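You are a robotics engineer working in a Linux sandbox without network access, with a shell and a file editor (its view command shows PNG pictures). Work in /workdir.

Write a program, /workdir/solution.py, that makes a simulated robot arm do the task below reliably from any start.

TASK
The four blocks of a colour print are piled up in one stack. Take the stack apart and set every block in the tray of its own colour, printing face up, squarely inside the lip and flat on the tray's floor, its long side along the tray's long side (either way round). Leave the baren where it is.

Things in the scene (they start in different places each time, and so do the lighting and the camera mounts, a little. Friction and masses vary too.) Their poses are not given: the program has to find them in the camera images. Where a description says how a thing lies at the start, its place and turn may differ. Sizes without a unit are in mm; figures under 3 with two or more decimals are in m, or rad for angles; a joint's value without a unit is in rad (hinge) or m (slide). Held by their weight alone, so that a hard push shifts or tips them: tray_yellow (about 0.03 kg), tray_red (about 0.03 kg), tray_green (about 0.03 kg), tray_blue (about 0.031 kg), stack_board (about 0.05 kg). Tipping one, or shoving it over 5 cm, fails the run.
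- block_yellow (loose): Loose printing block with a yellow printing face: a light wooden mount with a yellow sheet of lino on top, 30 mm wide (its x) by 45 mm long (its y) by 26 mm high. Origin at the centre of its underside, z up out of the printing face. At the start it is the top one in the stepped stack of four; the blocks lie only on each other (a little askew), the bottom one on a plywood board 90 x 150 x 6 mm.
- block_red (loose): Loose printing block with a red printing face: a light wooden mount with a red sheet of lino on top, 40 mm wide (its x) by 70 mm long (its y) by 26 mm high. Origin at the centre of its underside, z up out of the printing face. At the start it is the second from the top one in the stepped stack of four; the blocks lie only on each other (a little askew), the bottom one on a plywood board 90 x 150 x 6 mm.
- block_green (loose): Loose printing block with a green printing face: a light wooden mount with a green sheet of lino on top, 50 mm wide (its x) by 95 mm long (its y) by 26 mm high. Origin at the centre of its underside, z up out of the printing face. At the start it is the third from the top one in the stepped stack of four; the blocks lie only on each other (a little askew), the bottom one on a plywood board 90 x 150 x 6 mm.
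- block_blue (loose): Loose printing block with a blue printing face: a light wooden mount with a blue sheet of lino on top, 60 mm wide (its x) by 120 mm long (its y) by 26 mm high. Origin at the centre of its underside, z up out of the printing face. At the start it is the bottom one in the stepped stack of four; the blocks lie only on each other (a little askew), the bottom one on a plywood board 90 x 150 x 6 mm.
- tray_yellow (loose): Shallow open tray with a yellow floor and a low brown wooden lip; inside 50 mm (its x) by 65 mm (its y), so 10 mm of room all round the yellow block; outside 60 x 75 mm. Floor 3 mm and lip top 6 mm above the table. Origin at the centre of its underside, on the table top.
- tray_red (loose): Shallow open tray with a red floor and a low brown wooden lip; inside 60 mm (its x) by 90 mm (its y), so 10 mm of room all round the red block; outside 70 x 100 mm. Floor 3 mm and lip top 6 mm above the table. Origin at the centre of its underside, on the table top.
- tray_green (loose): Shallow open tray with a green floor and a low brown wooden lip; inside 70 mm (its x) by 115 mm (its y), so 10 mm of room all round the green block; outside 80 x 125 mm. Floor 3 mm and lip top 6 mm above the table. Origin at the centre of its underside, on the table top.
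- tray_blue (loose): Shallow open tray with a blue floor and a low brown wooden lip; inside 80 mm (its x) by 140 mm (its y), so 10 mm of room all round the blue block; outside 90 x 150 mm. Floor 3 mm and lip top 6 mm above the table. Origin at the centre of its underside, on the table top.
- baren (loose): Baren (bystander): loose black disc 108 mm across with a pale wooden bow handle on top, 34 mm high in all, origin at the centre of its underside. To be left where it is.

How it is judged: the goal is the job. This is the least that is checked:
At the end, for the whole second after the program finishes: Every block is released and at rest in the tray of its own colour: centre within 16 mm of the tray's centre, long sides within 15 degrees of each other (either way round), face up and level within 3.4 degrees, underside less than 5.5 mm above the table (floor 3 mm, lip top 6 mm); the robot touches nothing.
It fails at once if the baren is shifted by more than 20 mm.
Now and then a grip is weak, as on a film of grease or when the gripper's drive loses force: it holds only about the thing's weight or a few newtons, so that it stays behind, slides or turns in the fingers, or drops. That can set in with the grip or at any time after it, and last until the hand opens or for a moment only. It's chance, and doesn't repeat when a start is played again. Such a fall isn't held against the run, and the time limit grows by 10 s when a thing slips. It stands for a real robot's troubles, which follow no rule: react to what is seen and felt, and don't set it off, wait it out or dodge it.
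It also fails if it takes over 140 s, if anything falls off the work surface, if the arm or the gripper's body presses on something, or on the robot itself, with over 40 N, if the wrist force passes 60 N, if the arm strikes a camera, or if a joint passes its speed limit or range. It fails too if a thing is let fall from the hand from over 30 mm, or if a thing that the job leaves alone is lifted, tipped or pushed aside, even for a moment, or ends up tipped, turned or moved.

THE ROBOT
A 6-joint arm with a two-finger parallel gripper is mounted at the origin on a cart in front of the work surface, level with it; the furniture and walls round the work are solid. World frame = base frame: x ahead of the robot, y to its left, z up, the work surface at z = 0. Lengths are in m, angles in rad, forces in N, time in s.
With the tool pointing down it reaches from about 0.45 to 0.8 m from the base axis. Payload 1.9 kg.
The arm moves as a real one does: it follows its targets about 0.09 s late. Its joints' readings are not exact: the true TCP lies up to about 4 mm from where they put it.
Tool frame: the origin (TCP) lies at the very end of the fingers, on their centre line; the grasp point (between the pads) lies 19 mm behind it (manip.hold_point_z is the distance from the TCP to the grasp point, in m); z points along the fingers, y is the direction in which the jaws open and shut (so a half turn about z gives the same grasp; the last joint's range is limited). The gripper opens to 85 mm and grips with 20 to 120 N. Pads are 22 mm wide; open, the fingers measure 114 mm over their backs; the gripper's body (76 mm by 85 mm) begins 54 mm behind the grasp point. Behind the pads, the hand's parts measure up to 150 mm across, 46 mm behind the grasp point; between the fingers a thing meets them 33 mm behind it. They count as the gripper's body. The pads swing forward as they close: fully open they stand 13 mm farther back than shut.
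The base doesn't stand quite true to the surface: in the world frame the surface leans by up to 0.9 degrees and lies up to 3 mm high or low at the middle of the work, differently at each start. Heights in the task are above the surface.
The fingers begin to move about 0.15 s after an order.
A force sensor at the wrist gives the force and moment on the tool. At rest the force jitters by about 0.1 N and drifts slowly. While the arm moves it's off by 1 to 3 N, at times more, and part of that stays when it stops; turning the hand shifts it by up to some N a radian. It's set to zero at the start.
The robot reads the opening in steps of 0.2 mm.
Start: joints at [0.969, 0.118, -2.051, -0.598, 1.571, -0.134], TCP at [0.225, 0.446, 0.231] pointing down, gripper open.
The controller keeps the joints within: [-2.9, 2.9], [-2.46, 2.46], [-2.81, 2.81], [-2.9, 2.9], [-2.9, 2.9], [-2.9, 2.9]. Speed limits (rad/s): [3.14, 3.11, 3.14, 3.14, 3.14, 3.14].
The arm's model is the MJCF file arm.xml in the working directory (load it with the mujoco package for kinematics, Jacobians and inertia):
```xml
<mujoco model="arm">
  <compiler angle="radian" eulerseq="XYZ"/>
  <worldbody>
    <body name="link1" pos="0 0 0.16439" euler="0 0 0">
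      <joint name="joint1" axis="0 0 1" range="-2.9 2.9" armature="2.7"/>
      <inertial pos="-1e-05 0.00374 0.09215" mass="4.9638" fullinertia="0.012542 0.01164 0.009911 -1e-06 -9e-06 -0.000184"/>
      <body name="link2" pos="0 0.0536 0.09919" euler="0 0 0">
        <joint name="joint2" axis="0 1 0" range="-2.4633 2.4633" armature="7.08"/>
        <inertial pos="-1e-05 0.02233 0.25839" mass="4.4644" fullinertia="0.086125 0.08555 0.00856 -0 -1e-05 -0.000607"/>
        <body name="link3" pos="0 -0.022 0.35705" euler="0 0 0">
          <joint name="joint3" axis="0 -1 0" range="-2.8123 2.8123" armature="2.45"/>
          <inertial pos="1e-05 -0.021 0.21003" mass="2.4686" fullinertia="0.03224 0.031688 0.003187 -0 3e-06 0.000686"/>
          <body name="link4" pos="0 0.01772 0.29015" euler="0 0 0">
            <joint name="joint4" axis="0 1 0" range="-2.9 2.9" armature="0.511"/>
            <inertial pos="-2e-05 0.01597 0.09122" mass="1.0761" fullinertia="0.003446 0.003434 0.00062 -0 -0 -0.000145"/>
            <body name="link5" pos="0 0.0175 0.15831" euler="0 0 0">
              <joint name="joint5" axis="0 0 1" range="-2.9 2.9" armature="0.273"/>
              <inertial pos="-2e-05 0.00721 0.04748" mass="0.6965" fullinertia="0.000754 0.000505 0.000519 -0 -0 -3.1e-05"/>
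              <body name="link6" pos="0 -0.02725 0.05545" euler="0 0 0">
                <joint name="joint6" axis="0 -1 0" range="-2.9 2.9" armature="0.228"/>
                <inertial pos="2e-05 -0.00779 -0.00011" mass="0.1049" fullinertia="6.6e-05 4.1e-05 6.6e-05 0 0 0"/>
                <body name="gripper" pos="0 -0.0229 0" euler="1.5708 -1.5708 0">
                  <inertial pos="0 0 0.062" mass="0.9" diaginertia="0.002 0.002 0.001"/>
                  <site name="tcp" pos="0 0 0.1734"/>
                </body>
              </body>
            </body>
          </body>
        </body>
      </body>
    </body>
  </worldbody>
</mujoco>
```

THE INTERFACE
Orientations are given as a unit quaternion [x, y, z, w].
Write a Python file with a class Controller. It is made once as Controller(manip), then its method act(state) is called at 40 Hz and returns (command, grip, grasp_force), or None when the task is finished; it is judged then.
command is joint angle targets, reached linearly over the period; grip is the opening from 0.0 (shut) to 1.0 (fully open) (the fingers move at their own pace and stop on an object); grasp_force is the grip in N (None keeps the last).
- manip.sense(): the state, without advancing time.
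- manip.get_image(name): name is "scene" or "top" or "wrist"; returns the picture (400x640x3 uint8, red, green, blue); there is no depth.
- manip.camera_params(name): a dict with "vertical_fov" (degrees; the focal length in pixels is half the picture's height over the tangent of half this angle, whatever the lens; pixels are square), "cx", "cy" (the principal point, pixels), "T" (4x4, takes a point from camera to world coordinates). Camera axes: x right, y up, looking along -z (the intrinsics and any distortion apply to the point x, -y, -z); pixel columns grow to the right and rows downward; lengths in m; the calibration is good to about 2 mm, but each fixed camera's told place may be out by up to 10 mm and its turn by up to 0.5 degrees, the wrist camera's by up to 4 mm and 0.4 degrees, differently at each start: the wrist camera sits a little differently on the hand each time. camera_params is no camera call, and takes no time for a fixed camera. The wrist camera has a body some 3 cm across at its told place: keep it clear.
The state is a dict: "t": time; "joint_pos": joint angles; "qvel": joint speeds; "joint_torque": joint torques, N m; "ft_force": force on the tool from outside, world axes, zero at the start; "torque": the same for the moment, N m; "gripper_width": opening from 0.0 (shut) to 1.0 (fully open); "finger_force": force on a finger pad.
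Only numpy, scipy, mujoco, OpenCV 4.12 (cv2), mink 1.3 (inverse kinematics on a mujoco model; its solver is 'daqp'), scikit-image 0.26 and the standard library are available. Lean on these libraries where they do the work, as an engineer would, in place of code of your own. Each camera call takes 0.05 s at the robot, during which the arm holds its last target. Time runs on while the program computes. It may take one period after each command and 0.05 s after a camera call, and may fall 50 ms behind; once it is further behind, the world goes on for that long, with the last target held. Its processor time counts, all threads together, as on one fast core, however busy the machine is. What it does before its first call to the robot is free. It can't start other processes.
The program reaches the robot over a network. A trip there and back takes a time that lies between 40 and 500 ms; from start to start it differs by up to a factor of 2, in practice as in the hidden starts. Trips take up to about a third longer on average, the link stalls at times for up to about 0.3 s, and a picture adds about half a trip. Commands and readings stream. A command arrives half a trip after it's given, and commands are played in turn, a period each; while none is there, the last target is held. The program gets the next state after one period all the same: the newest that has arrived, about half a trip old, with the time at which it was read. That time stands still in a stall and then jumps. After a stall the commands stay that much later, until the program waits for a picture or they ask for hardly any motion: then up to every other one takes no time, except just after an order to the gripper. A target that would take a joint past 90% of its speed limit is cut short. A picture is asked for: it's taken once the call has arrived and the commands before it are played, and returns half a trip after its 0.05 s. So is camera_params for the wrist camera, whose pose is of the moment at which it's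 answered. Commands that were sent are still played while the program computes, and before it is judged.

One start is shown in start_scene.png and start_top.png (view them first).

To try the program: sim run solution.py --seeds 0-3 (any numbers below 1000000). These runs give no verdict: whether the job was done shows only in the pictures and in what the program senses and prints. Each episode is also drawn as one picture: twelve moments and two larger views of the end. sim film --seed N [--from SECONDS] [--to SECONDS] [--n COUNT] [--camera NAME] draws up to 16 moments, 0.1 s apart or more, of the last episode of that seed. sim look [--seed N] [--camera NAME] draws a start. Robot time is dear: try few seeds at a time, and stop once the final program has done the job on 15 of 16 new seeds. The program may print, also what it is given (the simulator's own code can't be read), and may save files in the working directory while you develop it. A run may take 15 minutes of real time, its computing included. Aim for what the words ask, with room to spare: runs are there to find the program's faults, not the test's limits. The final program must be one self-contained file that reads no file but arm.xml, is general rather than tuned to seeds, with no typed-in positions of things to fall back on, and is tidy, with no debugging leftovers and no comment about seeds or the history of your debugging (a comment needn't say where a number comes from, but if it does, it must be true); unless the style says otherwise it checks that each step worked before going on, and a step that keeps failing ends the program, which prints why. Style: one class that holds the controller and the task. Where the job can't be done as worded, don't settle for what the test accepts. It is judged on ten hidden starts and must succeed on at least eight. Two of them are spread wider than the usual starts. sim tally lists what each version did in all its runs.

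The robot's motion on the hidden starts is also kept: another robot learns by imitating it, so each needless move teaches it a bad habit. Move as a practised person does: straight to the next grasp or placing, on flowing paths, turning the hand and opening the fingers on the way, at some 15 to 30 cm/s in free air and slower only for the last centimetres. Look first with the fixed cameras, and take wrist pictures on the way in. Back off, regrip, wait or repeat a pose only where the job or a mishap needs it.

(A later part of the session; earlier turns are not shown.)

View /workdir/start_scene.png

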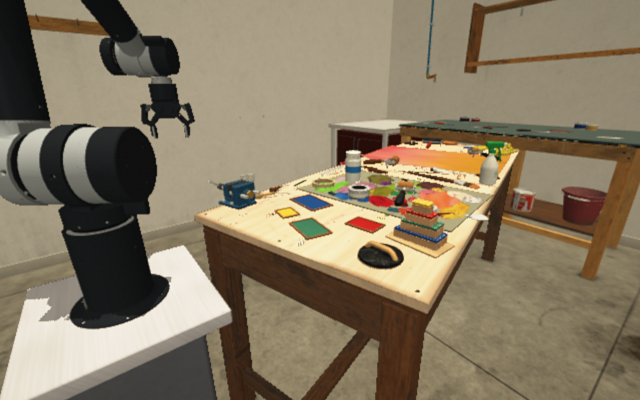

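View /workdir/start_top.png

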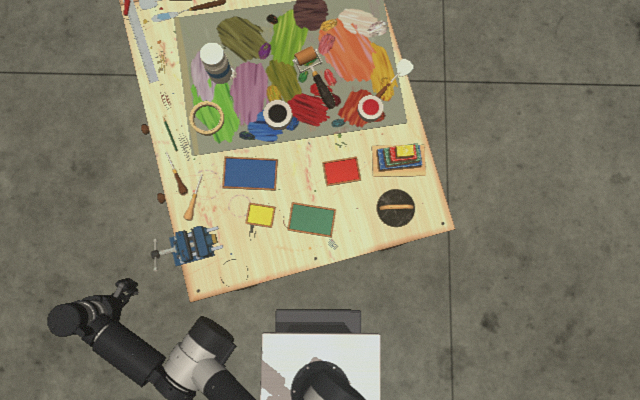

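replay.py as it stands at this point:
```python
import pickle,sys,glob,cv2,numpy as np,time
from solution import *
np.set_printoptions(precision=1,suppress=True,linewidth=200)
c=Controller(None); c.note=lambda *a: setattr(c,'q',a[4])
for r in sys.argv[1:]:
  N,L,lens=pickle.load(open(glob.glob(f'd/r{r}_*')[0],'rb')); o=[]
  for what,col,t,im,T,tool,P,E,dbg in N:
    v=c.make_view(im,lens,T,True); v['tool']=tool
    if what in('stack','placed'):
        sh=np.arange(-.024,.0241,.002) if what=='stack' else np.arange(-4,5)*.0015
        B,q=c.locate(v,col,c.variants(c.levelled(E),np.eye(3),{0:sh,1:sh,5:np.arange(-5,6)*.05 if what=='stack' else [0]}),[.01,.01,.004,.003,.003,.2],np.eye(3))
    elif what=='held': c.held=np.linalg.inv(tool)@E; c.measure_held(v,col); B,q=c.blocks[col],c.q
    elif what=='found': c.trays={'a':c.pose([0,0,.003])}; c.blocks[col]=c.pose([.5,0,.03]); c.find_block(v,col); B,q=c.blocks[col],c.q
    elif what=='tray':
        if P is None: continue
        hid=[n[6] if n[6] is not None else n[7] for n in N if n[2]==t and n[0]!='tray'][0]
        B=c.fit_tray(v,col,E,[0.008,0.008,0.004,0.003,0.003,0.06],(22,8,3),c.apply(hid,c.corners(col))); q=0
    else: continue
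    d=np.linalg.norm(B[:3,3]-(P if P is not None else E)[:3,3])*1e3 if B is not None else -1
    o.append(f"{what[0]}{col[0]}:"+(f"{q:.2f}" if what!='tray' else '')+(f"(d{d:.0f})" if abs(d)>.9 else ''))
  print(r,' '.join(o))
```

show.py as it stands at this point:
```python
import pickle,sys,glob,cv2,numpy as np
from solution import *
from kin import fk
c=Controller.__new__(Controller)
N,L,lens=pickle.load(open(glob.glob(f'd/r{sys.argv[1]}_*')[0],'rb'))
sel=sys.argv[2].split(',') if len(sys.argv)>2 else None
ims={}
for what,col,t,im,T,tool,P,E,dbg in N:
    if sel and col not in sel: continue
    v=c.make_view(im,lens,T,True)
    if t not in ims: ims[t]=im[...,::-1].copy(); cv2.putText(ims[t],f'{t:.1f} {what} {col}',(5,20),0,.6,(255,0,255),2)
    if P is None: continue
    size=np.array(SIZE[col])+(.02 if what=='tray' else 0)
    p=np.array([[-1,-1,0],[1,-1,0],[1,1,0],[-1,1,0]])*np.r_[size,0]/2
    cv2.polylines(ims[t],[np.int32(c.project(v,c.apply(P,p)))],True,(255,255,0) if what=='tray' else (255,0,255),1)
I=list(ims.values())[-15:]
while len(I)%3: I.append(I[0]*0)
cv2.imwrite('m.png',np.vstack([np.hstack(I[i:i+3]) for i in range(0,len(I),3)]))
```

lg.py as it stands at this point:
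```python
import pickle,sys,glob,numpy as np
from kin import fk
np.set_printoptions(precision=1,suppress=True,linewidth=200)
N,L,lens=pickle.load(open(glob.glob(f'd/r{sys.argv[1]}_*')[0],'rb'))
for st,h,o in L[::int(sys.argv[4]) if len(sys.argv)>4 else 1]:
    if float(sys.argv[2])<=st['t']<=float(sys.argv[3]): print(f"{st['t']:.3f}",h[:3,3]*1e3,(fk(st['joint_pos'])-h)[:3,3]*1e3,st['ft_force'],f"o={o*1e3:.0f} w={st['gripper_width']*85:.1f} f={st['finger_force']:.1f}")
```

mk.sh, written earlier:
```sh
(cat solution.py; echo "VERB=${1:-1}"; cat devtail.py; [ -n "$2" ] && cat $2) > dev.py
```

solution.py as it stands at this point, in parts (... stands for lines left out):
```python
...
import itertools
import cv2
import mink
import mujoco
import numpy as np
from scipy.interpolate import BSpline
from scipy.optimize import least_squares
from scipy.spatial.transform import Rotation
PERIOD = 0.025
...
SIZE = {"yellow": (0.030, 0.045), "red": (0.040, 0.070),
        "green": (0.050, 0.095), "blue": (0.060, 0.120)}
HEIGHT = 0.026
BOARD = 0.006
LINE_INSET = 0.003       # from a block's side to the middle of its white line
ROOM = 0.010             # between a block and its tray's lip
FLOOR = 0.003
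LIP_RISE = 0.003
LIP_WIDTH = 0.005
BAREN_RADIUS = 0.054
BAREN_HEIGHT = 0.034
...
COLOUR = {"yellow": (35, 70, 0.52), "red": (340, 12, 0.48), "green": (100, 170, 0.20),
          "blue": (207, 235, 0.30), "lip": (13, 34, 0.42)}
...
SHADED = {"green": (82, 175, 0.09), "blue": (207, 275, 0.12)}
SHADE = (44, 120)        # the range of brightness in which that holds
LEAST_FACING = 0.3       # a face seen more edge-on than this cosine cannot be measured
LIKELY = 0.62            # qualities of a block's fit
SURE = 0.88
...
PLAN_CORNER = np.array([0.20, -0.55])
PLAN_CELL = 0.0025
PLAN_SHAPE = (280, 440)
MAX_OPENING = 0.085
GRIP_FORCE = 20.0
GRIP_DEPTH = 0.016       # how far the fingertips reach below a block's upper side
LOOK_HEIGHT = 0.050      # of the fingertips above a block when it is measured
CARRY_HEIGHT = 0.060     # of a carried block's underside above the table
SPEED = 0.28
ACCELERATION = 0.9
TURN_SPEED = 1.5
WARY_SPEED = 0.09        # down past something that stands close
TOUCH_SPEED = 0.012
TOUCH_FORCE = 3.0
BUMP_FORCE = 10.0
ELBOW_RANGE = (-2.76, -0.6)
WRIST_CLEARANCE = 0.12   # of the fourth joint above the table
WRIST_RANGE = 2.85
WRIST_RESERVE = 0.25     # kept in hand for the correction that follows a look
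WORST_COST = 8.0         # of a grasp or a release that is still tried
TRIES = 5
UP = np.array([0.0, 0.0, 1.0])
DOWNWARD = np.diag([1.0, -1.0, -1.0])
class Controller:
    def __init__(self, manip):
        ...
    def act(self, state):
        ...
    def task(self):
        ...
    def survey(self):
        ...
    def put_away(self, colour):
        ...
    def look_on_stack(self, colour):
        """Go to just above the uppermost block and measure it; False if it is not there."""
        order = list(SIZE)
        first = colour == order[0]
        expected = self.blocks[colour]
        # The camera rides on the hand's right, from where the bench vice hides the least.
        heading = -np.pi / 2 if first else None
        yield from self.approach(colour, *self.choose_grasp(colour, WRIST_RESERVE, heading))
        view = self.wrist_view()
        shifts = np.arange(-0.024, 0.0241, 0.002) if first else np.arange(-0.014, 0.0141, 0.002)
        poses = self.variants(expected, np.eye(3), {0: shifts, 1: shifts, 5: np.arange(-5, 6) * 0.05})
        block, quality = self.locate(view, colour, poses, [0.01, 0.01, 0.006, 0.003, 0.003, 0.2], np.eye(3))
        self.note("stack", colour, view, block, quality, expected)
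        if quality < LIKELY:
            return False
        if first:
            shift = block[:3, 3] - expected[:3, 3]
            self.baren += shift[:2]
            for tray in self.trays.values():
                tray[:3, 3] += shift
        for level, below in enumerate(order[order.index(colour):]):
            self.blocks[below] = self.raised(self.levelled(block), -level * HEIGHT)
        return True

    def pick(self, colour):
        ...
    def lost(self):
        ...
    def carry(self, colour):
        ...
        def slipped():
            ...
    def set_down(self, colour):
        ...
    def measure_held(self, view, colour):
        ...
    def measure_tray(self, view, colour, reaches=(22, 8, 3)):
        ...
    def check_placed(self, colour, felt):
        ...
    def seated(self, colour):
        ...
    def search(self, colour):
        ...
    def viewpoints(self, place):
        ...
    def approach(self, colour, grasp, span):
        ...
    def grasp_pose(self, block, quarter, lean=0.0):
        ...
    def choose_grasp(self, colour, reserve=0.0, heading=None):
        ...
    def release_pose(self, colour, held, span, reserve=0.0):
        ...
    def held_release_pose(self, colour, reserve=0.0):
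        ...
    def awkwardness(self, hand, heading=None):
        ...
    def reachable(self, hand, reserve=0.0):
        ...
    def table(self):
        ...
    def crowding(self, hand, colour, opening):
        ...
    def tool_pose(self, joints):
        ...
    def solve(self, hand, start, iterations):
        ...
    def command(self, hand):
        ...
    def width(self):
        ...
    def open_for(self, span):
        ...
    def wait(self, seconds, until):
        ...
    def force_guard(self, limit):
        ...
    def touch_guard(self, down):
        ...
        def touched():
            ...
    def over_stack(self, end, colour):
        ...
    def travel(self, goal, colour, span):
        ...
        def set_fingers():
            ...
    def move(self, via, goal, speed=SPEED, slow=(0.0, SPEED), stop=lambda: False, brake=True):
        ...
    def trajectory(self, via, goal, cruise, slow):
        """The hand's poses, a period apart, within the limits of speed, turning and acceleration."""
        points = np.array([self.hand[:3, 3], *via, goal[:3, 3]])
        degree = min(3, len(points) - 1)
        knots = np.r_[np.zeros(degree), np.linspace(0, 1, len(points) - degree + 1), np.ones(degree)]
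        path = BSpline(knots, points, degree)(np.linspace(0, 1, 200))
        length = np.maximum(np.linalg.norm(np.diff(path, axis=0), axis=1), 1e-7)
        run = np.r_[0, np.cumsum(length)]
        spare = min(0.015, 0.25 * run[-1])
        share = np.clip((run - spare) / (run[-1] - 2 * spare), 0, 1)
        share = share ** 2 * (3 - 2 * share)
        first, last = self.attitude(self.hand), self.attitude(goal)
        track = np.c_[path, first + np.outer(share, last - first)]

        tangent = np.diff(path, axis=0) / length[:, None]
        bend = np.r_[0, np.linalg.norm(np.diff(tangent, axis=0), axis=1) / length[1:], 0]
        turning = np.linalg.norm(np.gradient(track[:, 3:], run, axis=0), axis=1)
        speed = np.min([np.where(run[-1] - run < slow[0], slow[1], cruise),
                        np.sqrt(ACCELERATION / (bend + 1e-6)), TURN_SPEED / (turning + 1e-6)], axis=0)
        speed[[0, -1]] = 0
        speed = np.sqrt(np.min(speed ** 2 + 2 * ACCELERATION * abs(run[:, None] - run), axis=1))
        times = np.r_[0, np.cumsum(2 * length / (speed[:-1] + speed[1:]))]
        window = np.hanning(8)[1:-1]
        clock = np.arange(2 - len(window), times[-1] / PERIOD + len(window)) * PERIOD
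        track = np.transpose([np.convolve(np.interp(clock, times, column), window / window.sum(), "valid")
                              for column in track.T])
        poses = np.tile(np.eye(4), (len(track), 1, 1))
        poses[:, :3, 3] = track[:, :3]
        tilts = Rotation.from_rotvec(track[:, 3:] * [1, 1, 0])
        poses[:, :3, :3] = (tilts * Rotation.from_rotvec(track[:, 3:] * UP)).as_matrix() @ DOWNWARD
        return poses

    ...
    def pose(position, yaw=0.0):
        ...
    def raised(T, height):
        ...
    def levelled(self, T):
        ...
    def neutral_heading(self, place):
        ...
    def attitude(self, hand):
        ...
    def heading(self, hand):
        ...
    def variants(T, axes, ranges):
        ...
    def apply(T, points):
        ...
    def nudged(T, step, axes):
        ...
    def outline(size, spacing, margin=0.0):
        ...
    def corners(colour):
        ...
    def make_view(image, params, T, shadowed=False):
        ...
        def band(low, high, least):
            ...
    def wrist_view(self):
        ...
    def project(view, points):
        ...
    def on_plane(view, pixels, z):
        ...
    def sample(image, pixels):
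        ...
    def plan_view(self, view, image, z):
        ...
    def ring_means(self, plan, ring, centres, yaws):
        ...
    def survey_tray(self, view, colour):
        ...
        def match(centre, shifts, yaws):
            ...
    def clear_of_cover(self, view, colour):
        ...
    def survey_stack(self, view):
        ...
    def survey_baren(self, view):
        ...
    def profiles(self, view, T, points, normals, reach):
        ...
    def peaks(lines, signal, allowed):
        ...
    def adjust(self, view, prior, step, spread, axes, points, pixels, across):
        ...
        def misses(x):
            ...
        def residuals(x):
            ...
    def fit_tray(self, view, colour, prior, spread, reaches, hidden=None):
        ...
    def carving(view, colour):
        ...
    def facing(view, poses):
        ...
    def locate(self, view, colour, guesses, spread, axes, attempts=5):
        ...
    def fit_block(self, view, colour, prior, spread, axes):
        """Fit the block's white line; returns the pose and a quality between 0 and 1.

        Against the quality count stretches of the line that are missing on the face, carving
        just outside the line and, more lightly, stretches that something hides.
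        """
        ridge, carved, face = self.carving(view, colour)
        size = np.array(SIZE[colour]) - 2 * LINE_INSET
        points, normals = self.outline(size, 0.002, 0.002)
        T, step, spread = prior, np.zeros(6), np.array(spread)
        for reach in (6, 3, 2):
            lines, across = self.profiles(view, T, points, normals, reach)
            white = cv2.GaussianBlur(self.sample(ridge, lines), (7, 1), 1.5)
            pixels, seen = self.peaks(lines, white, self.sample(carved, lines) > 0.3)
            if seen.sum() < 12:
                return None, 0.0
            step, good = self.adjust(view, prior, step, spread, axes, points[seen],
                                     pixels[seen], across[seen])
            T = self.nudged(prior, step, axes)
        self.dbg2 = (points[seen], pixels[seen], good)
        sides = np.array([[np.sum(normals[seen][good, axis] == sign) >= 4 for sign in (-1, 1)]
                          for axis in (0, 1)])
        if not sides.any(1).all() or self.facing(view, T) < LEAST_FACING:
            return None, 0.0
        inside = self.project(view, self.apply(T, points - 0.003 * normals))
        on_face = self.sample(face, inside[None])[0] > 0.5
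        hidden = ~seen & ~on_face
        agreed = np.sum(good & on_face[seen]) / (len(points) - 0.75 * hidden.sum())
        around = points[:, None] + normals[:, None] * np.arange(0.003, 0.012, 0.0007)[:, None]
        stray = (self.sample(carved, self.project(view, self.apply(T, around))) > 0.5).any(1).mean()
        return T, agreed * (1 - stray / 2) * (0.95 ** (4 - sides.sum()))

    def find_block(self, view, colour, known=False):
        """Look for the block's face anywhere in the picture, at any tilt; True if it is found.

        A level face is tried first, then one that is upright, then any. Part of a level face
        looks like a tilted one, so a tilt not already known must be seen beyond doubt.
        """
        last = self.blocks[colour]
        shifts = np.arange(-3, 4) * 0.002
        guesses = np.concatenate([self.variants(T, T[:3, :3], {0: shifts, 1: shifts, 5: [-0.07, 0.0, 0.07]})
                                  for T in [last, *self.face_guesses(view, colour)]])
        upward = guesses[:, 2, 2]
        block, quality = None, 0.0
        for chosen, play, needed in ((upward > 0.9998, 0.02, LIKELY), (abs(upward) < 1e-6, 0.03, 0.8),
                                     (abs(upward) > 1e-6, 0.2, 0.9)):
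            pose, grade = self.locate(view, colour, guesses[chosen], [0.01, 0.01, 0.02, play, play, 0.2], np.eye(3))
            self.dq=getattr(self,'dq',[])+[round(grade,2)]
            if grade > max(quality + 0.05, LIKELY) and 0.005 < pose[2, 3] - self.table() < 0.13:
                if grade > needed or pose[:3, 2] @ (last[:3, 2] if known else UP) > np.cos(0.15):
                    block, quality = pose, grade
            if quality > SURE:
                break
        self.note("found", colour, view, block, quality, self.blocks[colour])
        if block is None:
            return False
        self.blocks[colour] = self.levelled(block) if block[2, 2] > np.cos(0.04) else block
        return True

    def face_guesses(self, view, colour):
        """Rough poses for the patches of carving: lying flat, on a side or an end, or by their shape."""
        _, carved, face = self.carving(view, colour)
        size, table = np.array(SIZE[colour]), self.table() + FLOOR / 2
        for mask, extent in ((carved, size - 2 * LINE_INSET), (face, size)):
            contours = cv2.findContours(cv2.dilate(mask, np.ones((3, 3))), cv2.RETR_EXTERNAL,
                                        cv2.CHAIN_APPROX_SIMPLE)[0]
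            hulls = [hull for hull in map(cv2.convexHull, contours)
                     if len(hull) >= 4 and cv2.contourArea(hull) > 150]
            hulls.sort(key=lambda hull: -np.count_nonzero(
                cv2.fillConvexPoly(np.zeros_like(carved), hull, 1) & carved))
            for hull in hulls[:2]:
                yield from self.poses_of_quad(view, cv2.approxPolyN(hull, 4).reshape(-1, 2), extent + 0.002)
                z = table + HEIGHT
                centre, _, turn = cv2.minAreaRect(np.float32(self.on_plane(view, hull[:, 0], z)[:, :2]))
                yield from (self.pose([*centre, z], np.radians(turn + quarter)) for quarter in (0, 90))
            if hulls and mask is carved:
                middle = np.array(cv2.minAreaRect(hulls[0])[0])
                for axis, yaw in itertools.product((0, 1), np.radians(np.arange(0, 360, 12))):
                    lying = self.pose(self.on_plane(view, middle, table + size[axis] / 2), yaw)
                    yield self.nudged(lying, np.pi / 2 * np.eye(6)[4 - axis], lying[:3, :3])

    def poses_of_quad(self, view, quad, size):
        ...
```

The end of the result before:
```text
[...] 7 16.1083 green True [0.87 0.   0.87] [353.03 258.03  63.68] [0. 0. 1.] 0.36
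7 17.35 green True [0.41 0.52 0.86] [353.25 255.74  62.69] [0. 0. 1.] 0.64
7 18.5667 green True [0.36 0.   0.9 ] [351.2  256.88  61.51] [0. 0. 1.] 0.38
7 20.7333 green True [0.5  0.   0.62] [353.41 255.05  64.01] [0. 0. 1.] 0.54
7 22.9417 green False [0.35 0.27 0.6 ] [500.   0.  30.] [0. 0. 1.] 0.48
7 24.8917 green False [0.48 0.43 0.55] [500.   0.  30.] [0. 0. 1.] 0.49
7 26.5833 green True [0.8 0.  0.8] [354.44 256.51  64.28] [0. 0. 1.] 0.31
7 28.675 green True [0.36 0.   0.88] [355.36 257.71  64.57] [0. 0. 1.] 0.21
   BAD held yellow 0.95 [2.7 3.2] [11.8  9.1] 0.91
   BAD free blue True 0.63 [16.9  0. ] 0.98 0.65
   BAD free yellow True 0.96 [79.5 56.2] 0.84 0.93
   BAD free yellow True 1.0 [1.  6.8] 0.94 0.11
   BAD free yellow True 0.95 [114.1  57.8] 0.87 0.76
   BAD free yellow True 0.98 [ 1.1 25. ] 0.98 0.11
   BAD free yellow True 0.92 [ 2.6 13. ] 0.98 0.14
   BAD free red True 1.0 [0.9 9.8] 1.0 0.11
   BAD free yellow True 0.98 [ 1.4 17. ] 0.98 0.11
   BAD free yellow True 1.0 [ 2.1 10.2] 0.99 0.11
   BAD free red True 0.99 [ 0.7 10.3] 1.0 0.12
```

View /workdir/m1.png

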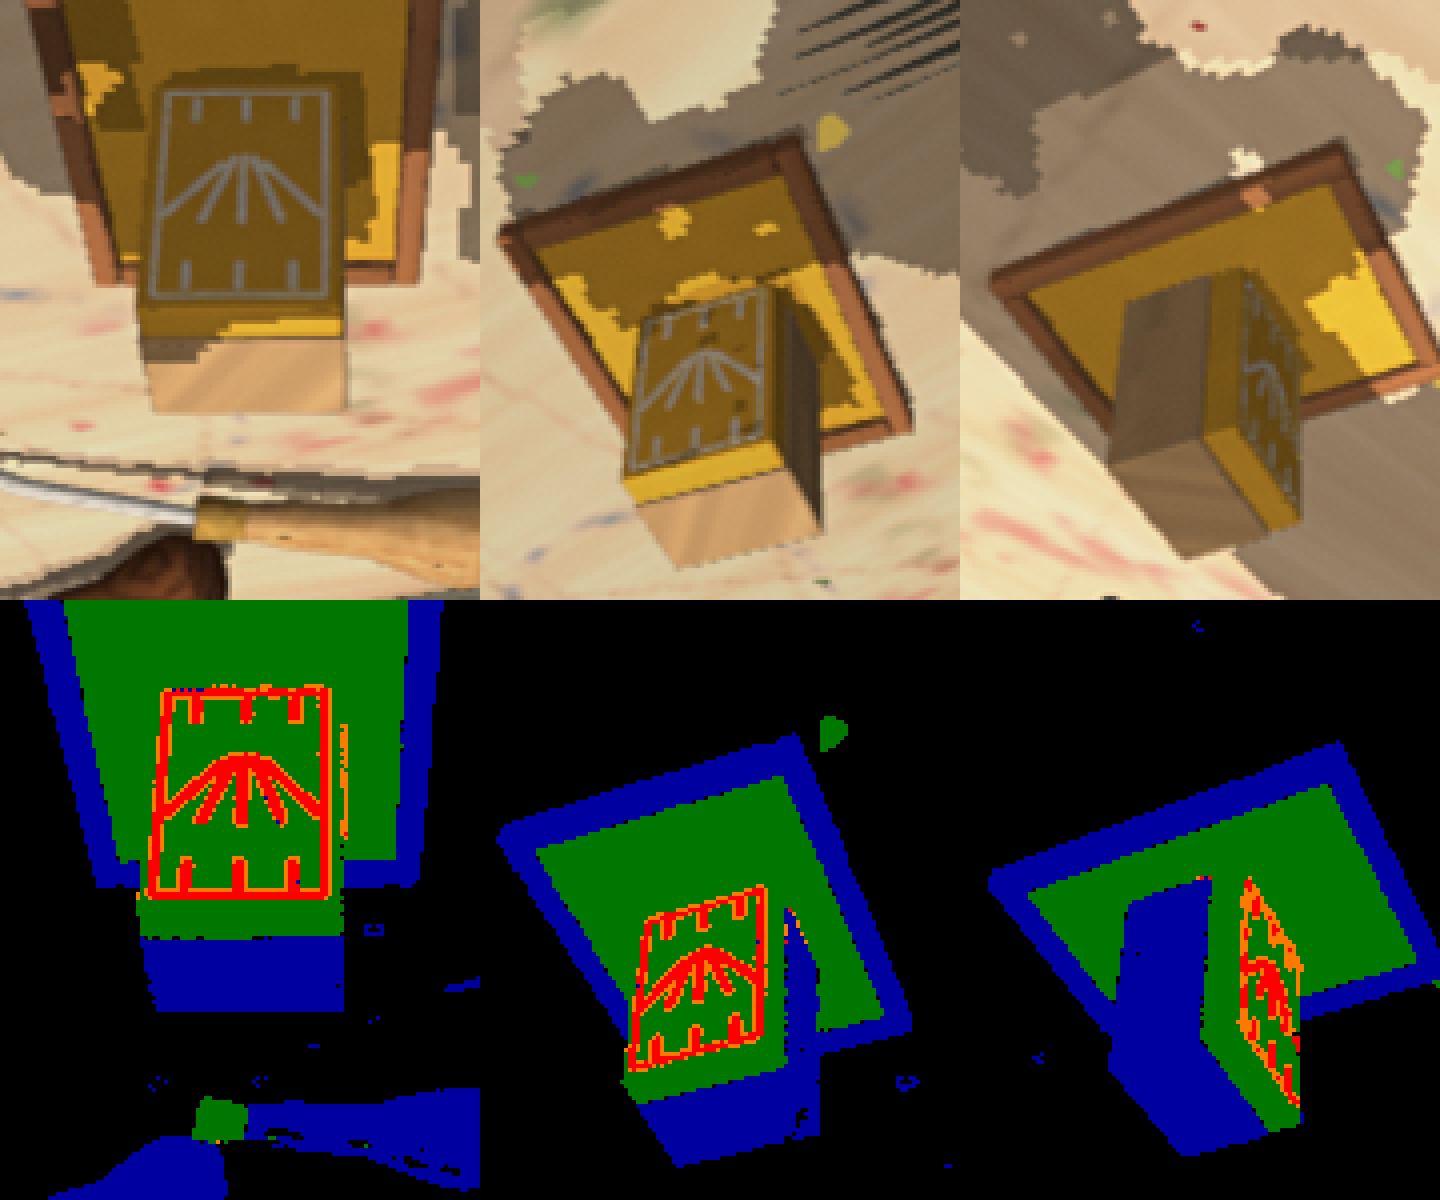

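```bash
cd /workdir; python - <<'E'
s=open('solution.py').read()
def rep(a,b):
    global s
    assert a in s,a
    s=s.replace(a,b)
rep("np.arange(0.003, 0.012, 0.0007)","np.arange(0.0045, 0.012, 0.0007)")
rep('''                z = table + HEIGHT
                centre, _, turn = cv2.minAreaRect(np.float32(self.on_plane(view, hull[:, 0], z)[:, :2]))
                yield from (self.pose([*centre, z], np.radians(turn + quarter)) for quarter in (0, 90))
''','''                for z in (table + HEIGHT, highest + HEIGHT):
                    centre, _, turn = cv2.minAreaRect(np.float32(self.on_plane(view, hull[:, 0], z)[:, :2]))
                    yield from (self.pose([*centre, z], np.radians(turn + quarter)) for quarter in (0, 90))
''')
rep('''        for mask, extent in ((carved''','''        highest = max([table, *(T[2, 3] for other, T in self.blocks.items() if other != colour)])
        for mask, extent in ((carved''')
rep("shifts = np.arange(-0.024, 0.0241, 0.002) if first else np.arange(-0.014, 0.0141, 0.002)","shifts = np.arange(-12, 13) * 0.0025 if first else np.arange(-7, 8) * 0.002")
rep("        turning = np.linalg.norm(np.gradient(track[:, 3:], run, axis=0), axis=1)","        turning = np.linalg.norm(np.gradient(track[:, 3:], run, axis=0) * [2, 2, 1], axis=1)")
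rep("            self.dq=getattr(self,'dq',[])+[round(grade,2)]\n","")
open('solution.py','w').write(s)
E
python replay.py 4 5 7 9 12;  sh mk.sh 1 side.py; sim run dev.py --seeds 27; sh mk.sh 0 drop.py; sim run dev.py --seeds 31-32
```

```text
4 sy:0.97 hy:1.00 ty: py:0.71 ty: sr:0.95 hr:0.96 tr: pr:1.00 tr: sg:0.97 hg:0.94 tg:(d2) pg:1.00 tg: sb:0.97 hb:0.81 tb: pb:0.82 tb:
5 sy:0.97 hy:1.00 ty: py:0.98 ty: sr:0.97 hr:0.95 tr: pr:1.00 tr: sg:0.97 hg:0.77 tg:(d3) pg:0.82 tg: sb:0.98 hb:0.83 tb: pb:0.79 tb:
7 sy:0.97 hy:1.00 ty: py:1.00 ty: sr:0.97 hr:0.94 tr: pr:1.00 tr: sg:0.90 fg:0.89 fg:0.87 fg:0.86 fg:0.90 fg:0.62(d14) fg:0.00(d299) fg:0.00(d253) fg:0.80(d5) tg: fg:0.88
9 sy:0.97 hy:1.00 ty: hy:1.00 ty: py:0.78(d1) fy:0.78(d8) ty: sr:0.98 hr:0.96 tr: pr:1.00 tr: sg:0.98 hg:0.94 tg: pg:0.98 tg: sb:0.98 hb:0.84 tb: pb:0.84 tb:
12 sy:0.97 fy:0.78(d128) fy:0.94 ty: fy:0.98 hy:1.00 ty: py:1.00 ty: sr:0.97 fr:0.75(d1) tr: fr:0.96 hr:0.96 tr: pr:1.00 tr: sg:0.98 fg:0.98 tg: fg:0.98 hg:0.94 tg: pg:0.96 tg: sb:0.98 fb:0.98 tb: fb:0.97 hb:0.84 tb: pb:0.84 tb:
seed 27: ran (40.3 s, 1.18 s of it while the program computed)
  peaks (forces smoothed over 0.04 s; joint_speed as a share of its limit): {'wrist_N': 16.69, 'joint_speed': 0.54}
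  printed:
    3.2 stack yellow q=0.95 n=59/60 p=[500.4 -84.4 112. ] d=[6.  4.3 2. ] r=[-0.  0. -1.]
    6.0 grip yellow w=29.0 f=24.4 F=[-1.5  0.1  7.5]
    pick None
    8.8 tray yellow q=0.00 n=72/73 p=[499.2 245.2   9.2] d=[3.6 7.2 4.2] r=[ 0.3 -0.  -1. ]
    9.8 touch yellow dz=0.2 F=[-2.2 -1.4  5.6]
    10.2 placed yellow NONE
    10.2 found yellow q=0.97 n=60/60 p=[497.8 231.3  29.2] d=[ 0.5 13.9 -6.1] r=[  -1.  -130.3 -123.9]
    10.2 tray yellow q=0.00 n=50/53 p=[498.3 243.2   7.5] d=[-0.7 -2.1 -1.7] r=[ 0.1 -0.  -0.1]
    10.2 seated yellow p=[  0.2 -11.8  21.7] yaw=-0.6 gap=9.4
    down it does not lie properly in its tray
    yellow block: it is not on the stack
    11.3 found yellow q=0.97 n=60/60 p=[497.3 232.9  29.6] d=[ -0.4 -10.3  -7.9] r=[90.4 -1.1 -0.4]
    11.3 tray yellow q=0.00 n=56/56 p=[497.7 244.    6.9] d=[-0.7  0.8 -0.5] r=[ 0.1 -0.  -0.1]
    11.3 seated yellow p=[  0.3 -11.   22.6] yaw=-0.5 gap=9.1
    12.2 found yellow q=0.95 n=59/59 p=[498.2 232.9  29.9] d=[ 0.9  0.3 -0.1] r=[ 0.2 -0.5  0.3]
    12.2 seated yellow p=[  1.2 -11.   22.9] yaw=-0.8 gap=7.9
    13.5 grip yellow w=29.0 f=24.4 F=[-2.   1.5  7.3]
    16.3 held yellow q=1.00 n=62/62 p=[495.9 243.2  90.6] d=[-1.8 -0.8 -0.9] r=[-0.3 -0.1 -0.2]
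    16.3 tray yellow q=0.00 n=18/19 p=[497.6 243.5   7.5] d=[-0.1 -0.5  0.6] r=[-0.   0.  -0.6]
    17.3 touch yellow dz=0.2 F=[-3.9  0.4 14.1]
    17.7 placed yellow q=1.00 n=62/62 p=[498.2 244.6  33.5] d=[ 0.5  1.1 -0.2] r=[ 0.1 -0.1 -0.3]
    17.7 tray yellow q=0.00 n=37/37 p=[497.8 243.2   7.3] d=[ 0.2 -0.3 -0.3] r=[-0.   0.   0.1]
    17.7 seated yellow p=[ 0.3  1.4 26.2] yaw=0.4 gap=8.4
    19.9 stack red q=0.97 n=95/95 p=[501.5 -81.6  85.7] d=[ 0.  -3.  -0.2] r=[-0.  -0.   0.9]
    23.0 grip red w=68.7 f=22.3 F=[ 1.1 -0.4 13. ]
    pick None
    25.4 tray red NONE
    26.4 touch red dz=-0.9 F=[-1.6 -0.1  2.9]
    26.7 placed red NONE
    26.7 found red NONE
    down it does not lie properly in its tray
    red block: it is not on the stack
    27.6 found red NONE
    29.0 found red NONE
    30.1 found red NONE
    32.3 found red NONE
    34.6 found red NONE
    36.7 found red NONE
    38.8 found red q=0.92 n=93/93 p=[ 600.8 -179.5   25.8] d=[19.2 -3.5 -9.1] r=[-1.6 90.6  0.2]
    38.8 tray red q=0.00 n=60/60 p=[ 619.5 -179.3    8.4] d=[ 0.6 -5.7  3.5] r=[-0.   0.  -0.5]
    38.8 seated red p=[18.6  2.4 17.4] yaw=-1.6 gap=8.0
    Stopped: the red block lies where the hand cannot get at it
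    saved 14
seed 27 drawn, picture: /workdir/pics/film_16_27.png
1 run
seed 31: ran (44.73 s, 1.33 s of it while the program computed)
  peaks (forces smoothed over 0.04 s; joint_speed as a share of its limit): {'wrist_N': 15.17, 'joint_speed': 0.44}
  printed:
    DROP yellow 5.05
    yellow block: it slipped out of the fingers
    6.1 found yellow q=0.84 n=47/47 p=[ 615.5 -190.6  115.1] d=[ -0.7  10.5 -18.6] r=[ 0.   0.1 -1.9]
    6.1 seated yellow p=[ 159.5 -187.8  107.8] yaw=-25.4 gap=-182.1
    7.6 found yellow q=0.94 n=58/58 p=[ 614.5 -192.2  113.7] d=[-1.5 -1.  -1.4] r=[-0.2 -0.1 -0.1]
    7.6 seated yellow p=[ 158.6 -189.4  106.4] yaw=-25.3 gap=-183.6
    11.9 touch yellow dz=-4.6 F=[-1.9 -1.1  5.1]
    12.4 seated yellow p=[ 0.7 -0.2 25.8] yaw=0.1 gap=9.2
    DROP red 15.5333
    red block: it slipped out of the fingers
    16.6 found red q=0.76 n=53/54 p=[ 619.8 -194.1   88.6] d=[  1.7   5.4 -16.5] r=[-0.   0.  -0.8]
    16.6 seated red p=[-213.   338.1   81.7] yaw=35.0 gap=-333.2
    18.0 found red q=0.96 n=94/94 p=[ 619.  -195.8   87.7] d=[-1.5 -1.2 -0.9] r=[-0.3 -0.1  0. ]
    18.0 seated red p=[-212.5  340.    80.8] yaw=35.0 gap=-335.1
    22.0 touch red dz=1.3 F=[-7.7 -3.2 26.5]
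    22.4 seated red p=[ 3.4 -0.  26. ] yaw=-0.3 gap=6.6
    DROP green 26.4833
    green block: it slipped out of the fingers
    27.6 found green q=0.93 n=126/128 p=[ 472.3 -200.3   30.4] d=[-42.   11.2 -62. ] r=[ -0.9   0.  166.7]
    27.6 seated green p=[ 0.4  0.7 26.3] yaw=-11.6 gap=0.5
    28.1 found green q=0.97 n=129/129 p=[ 471.5 -199.7   30.8] d=[ 0.9 -0.6  0.5] r=[-0.2  0.2 -0.3]
    28.1 seated green p=[-0.3  1.5 26.7] yaw=-11.9 gap=0.5
    31.2 touch green dz=0.6 F=[-1.9  0.1  6.6]
    31.6 seated green p=[-1.1 -0.7 25.8] yaw=-0.0 gap=9.0
    DROP blue 34.6917
    blue block: it slipped out of the fingers
    35.8 found blue NONE
    37.3 found blue q=0.89 n=147/160 p=[ 611.9 -122.7   52. ] d=[  8.3  26.7 -37.9] r=[ 7.2  0.4 -2.2]
    37.3 seated blue p=[-97.6 261.   44.9] yaw=29.8 gap=-254.8
    38.3 found blue q=0.98 n=163/163 p=[ 613.3 -123.6   49.2] d=[ 1.1 -1.7 -2.6] r=[ 5.9 -1.6  0.6]
    38.3 seated blue p=[-99.2 261.6  42.1] yaw=29.8 gap=-251.7
    42.3 touch blue dz=1.1 F=[-2.4 -2.   6.6]
    42.7 seated blue p=[ 1.3  0.6 25.6] yaw=-0.1 gap=8.8
    All four blocks lie in their trays.
    saved 16
seed 32: ran (20.12 s, 1.08 s of it while the program computed)
  peaks (forces smoothed over 0.04 s; joint_speed as a share of its limit): {'wrist_N': 10.46, 'joint_speed': 0.79}
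  printed:
    DROP yellow 4.9167
    yellow block: it slipped out of the fingers
    6.0 found yellow NONE
    7.4 found yellow NONE
    8.4 found yellow NONE
    10.1 found yellow NONE
    12.3 found yellow NONE
    14.6 found yellow q=0.92 n=57/58 p=[560.6 -85.3  27.1] d=[ -80.1   -9.2 -115.7] r=[ 15.3 -74.2  19.2]
    14.6 seated yellow p=[ 135.8 -141.9   19.2] yaw=-9.4 gap=-143.1
    16.2 found yellow q=0.89 n=55/57 p=[568.8 -85.2  30.6] d=[1.2 0.5 8.8] r=[-16.3 -13.8 176.7]
    16.2 seated yellow p=[ 127.6 -142.7   22.7] yaw=17.8 gap=-135.5
    yellow block: the fingers did not close on it
    18.6 found yellow NONE
    Stopped: the yellow block's printing face is nowhere to be seen
    saved 15
seed 31 drawn, picture: /workdir/pics/film_18_31.png
seed 32 drawn, picture: /workdir/pics/film_18_32.png
2 run
```

```bash
cd /workdir; python show.py 15; python lg.py 15 16.2 19 3
```

View /workdir/m.png

```text
16.425 [599.9 -82.   64.5] [-15.7   3.2   9.3] [ 0.1 -0.3 -0. ] o=73 w=85.1 f=0.0
16.500 [596.7 -81.1  65.4] [-10.9   1.8  10.5] [ 0.8 -0.3  2.8] o=73 w=85.1 f=0.0
16.575 [590.  -80.3  64.4] [ 1.9 -0.  15.1] [ 0.8 -0.6  6.7] o=73 w=85.1 f=0.0
16.650 [583.2 -80.7  60.4] [7.2 0.6 8.1] [ 4.4 -0.9  3.8] o=73 w=76.3 f=0.0
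16.725 [579.3 -81.5  56.8] [-6.9  4.4 -6.8] [-2.3 -0.4 -0.5] o=73 w=73.0 f=0.0
16.800 [576.5 -82.1  53.9] [-17.5   6.7 -20.9] [-0.9  0.5 -1.4] o=73 w=73.0 f=0.0
16.875 [573.8 -82.8  51. ] [-20.3   4.8 -28.7] [-2.   0.1 -3.8] o=73 w=73.0 f=0.0
16.950 [570.7 -83.7  47.3] [-14.    2.5 -25.1] [-0.5  0.5 -2.5] o=73 w=73.0 f=0.0
17.025 [566.4 -85.   42.3] [ -2.9   1.  -11.6] [ 0.1 -1.2 -0.8] o=73 w=73.0 f=0.0
17.100 [562.9 -86.   37.9] [ 6.2 -0.2  4.3] [0.9 0.5 3.8] o=73 w=73.0 f=0.0
17.175 [559.8 -87.   34.1] [ 8.9 -0.5 11.8] [ 0.  -0.   2.9] o=73 w=73.0 f=0.0
17.250 [558.2 -87.5  32.2] [ 6.3 -0.1  8.4] [-1.1  0.6  0.4] o=73 w=73.0 f=0.0
17.325 [558.  -87.5  32. ] [2.9 0.1 3.4] [-0.6 -0.3 -0.4] o=73 w=73.0 f=0.0
17.400 [558.  -87.5  32. ] [ 1. -0.  1.] [-0.5 -0.4 -0. ] o=0 w=73.0 f=0.0
17.475 [558.  -87.5  32. ] [ 0.6 -0.2  0.6] [0.  0.3 0.2] o=0 w=73.0 f=0.0
17.550 [558.  -87.5  32. ] [ 0.5 -0.3  0.7] [-0.1  0.   0.3] o=0 w=73.0 f=0.0
17.625 [558.  -87.5  32. ] [ 0.5 -0.4  0.8] [-0.2 -0.3  0.3] o=0 w=63.8 f=0.0
17.700 [558.  -87.5  32. ] [ 0.4 -0.5  0.9] [-0.3 -0.2  0.3] o=0 w=52.9 f=0.0
17.775 [558.  -87.5  32. ] [ 0.3 -0.5  0.8] [-0.4 -0.1  0.2] o=0 w=41.3 f=0.0
17.850 [558.  -87.5  32. ] [ 0.2 -0.4  0.5] [-0.3  0.2 -0.1] o=0 w=30.0 f=0.1
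17.925 [558.  -87.5  32. ] [ 0.1 -0.5  0.2] [-0.2 -0.  -0.4] o=0 w=18.8 f=0.0
18.000 [558.  -87.5  32. ] [ 0.  -0.6  0.1] [-0.1  0.3 -0.3] o=58 w=7.4 f=0.1
18.075 [558.  -87.5  32. ] [-0.  -0.6  0.1] [-0.   0.3  0.5] o=58 w=0.2 f=1.8
18.150 [558.  -87.5  32. ] [ 0.  -0.6  0.1] [0.1 0.4 0.5] o=58 w=0.0 f=1.6
18.225 [558.  -87.5  32. ] [ 0.  -0.6  0.1] [ 0.   0.2 -0. ] o=58 w=9.7 f=0.0
18.300 [558.  -87.5  32. ] [-0.  -0.6  0.1] [-0.1  0.3 -0.2] o=58 w=20.7 f=0.0
18.375 [558.  -87.5  32. ] [ 0.  -0.6  0.1] [ 0.1  0.3 -0.1] o=58 w=31.8 f=0.0
```

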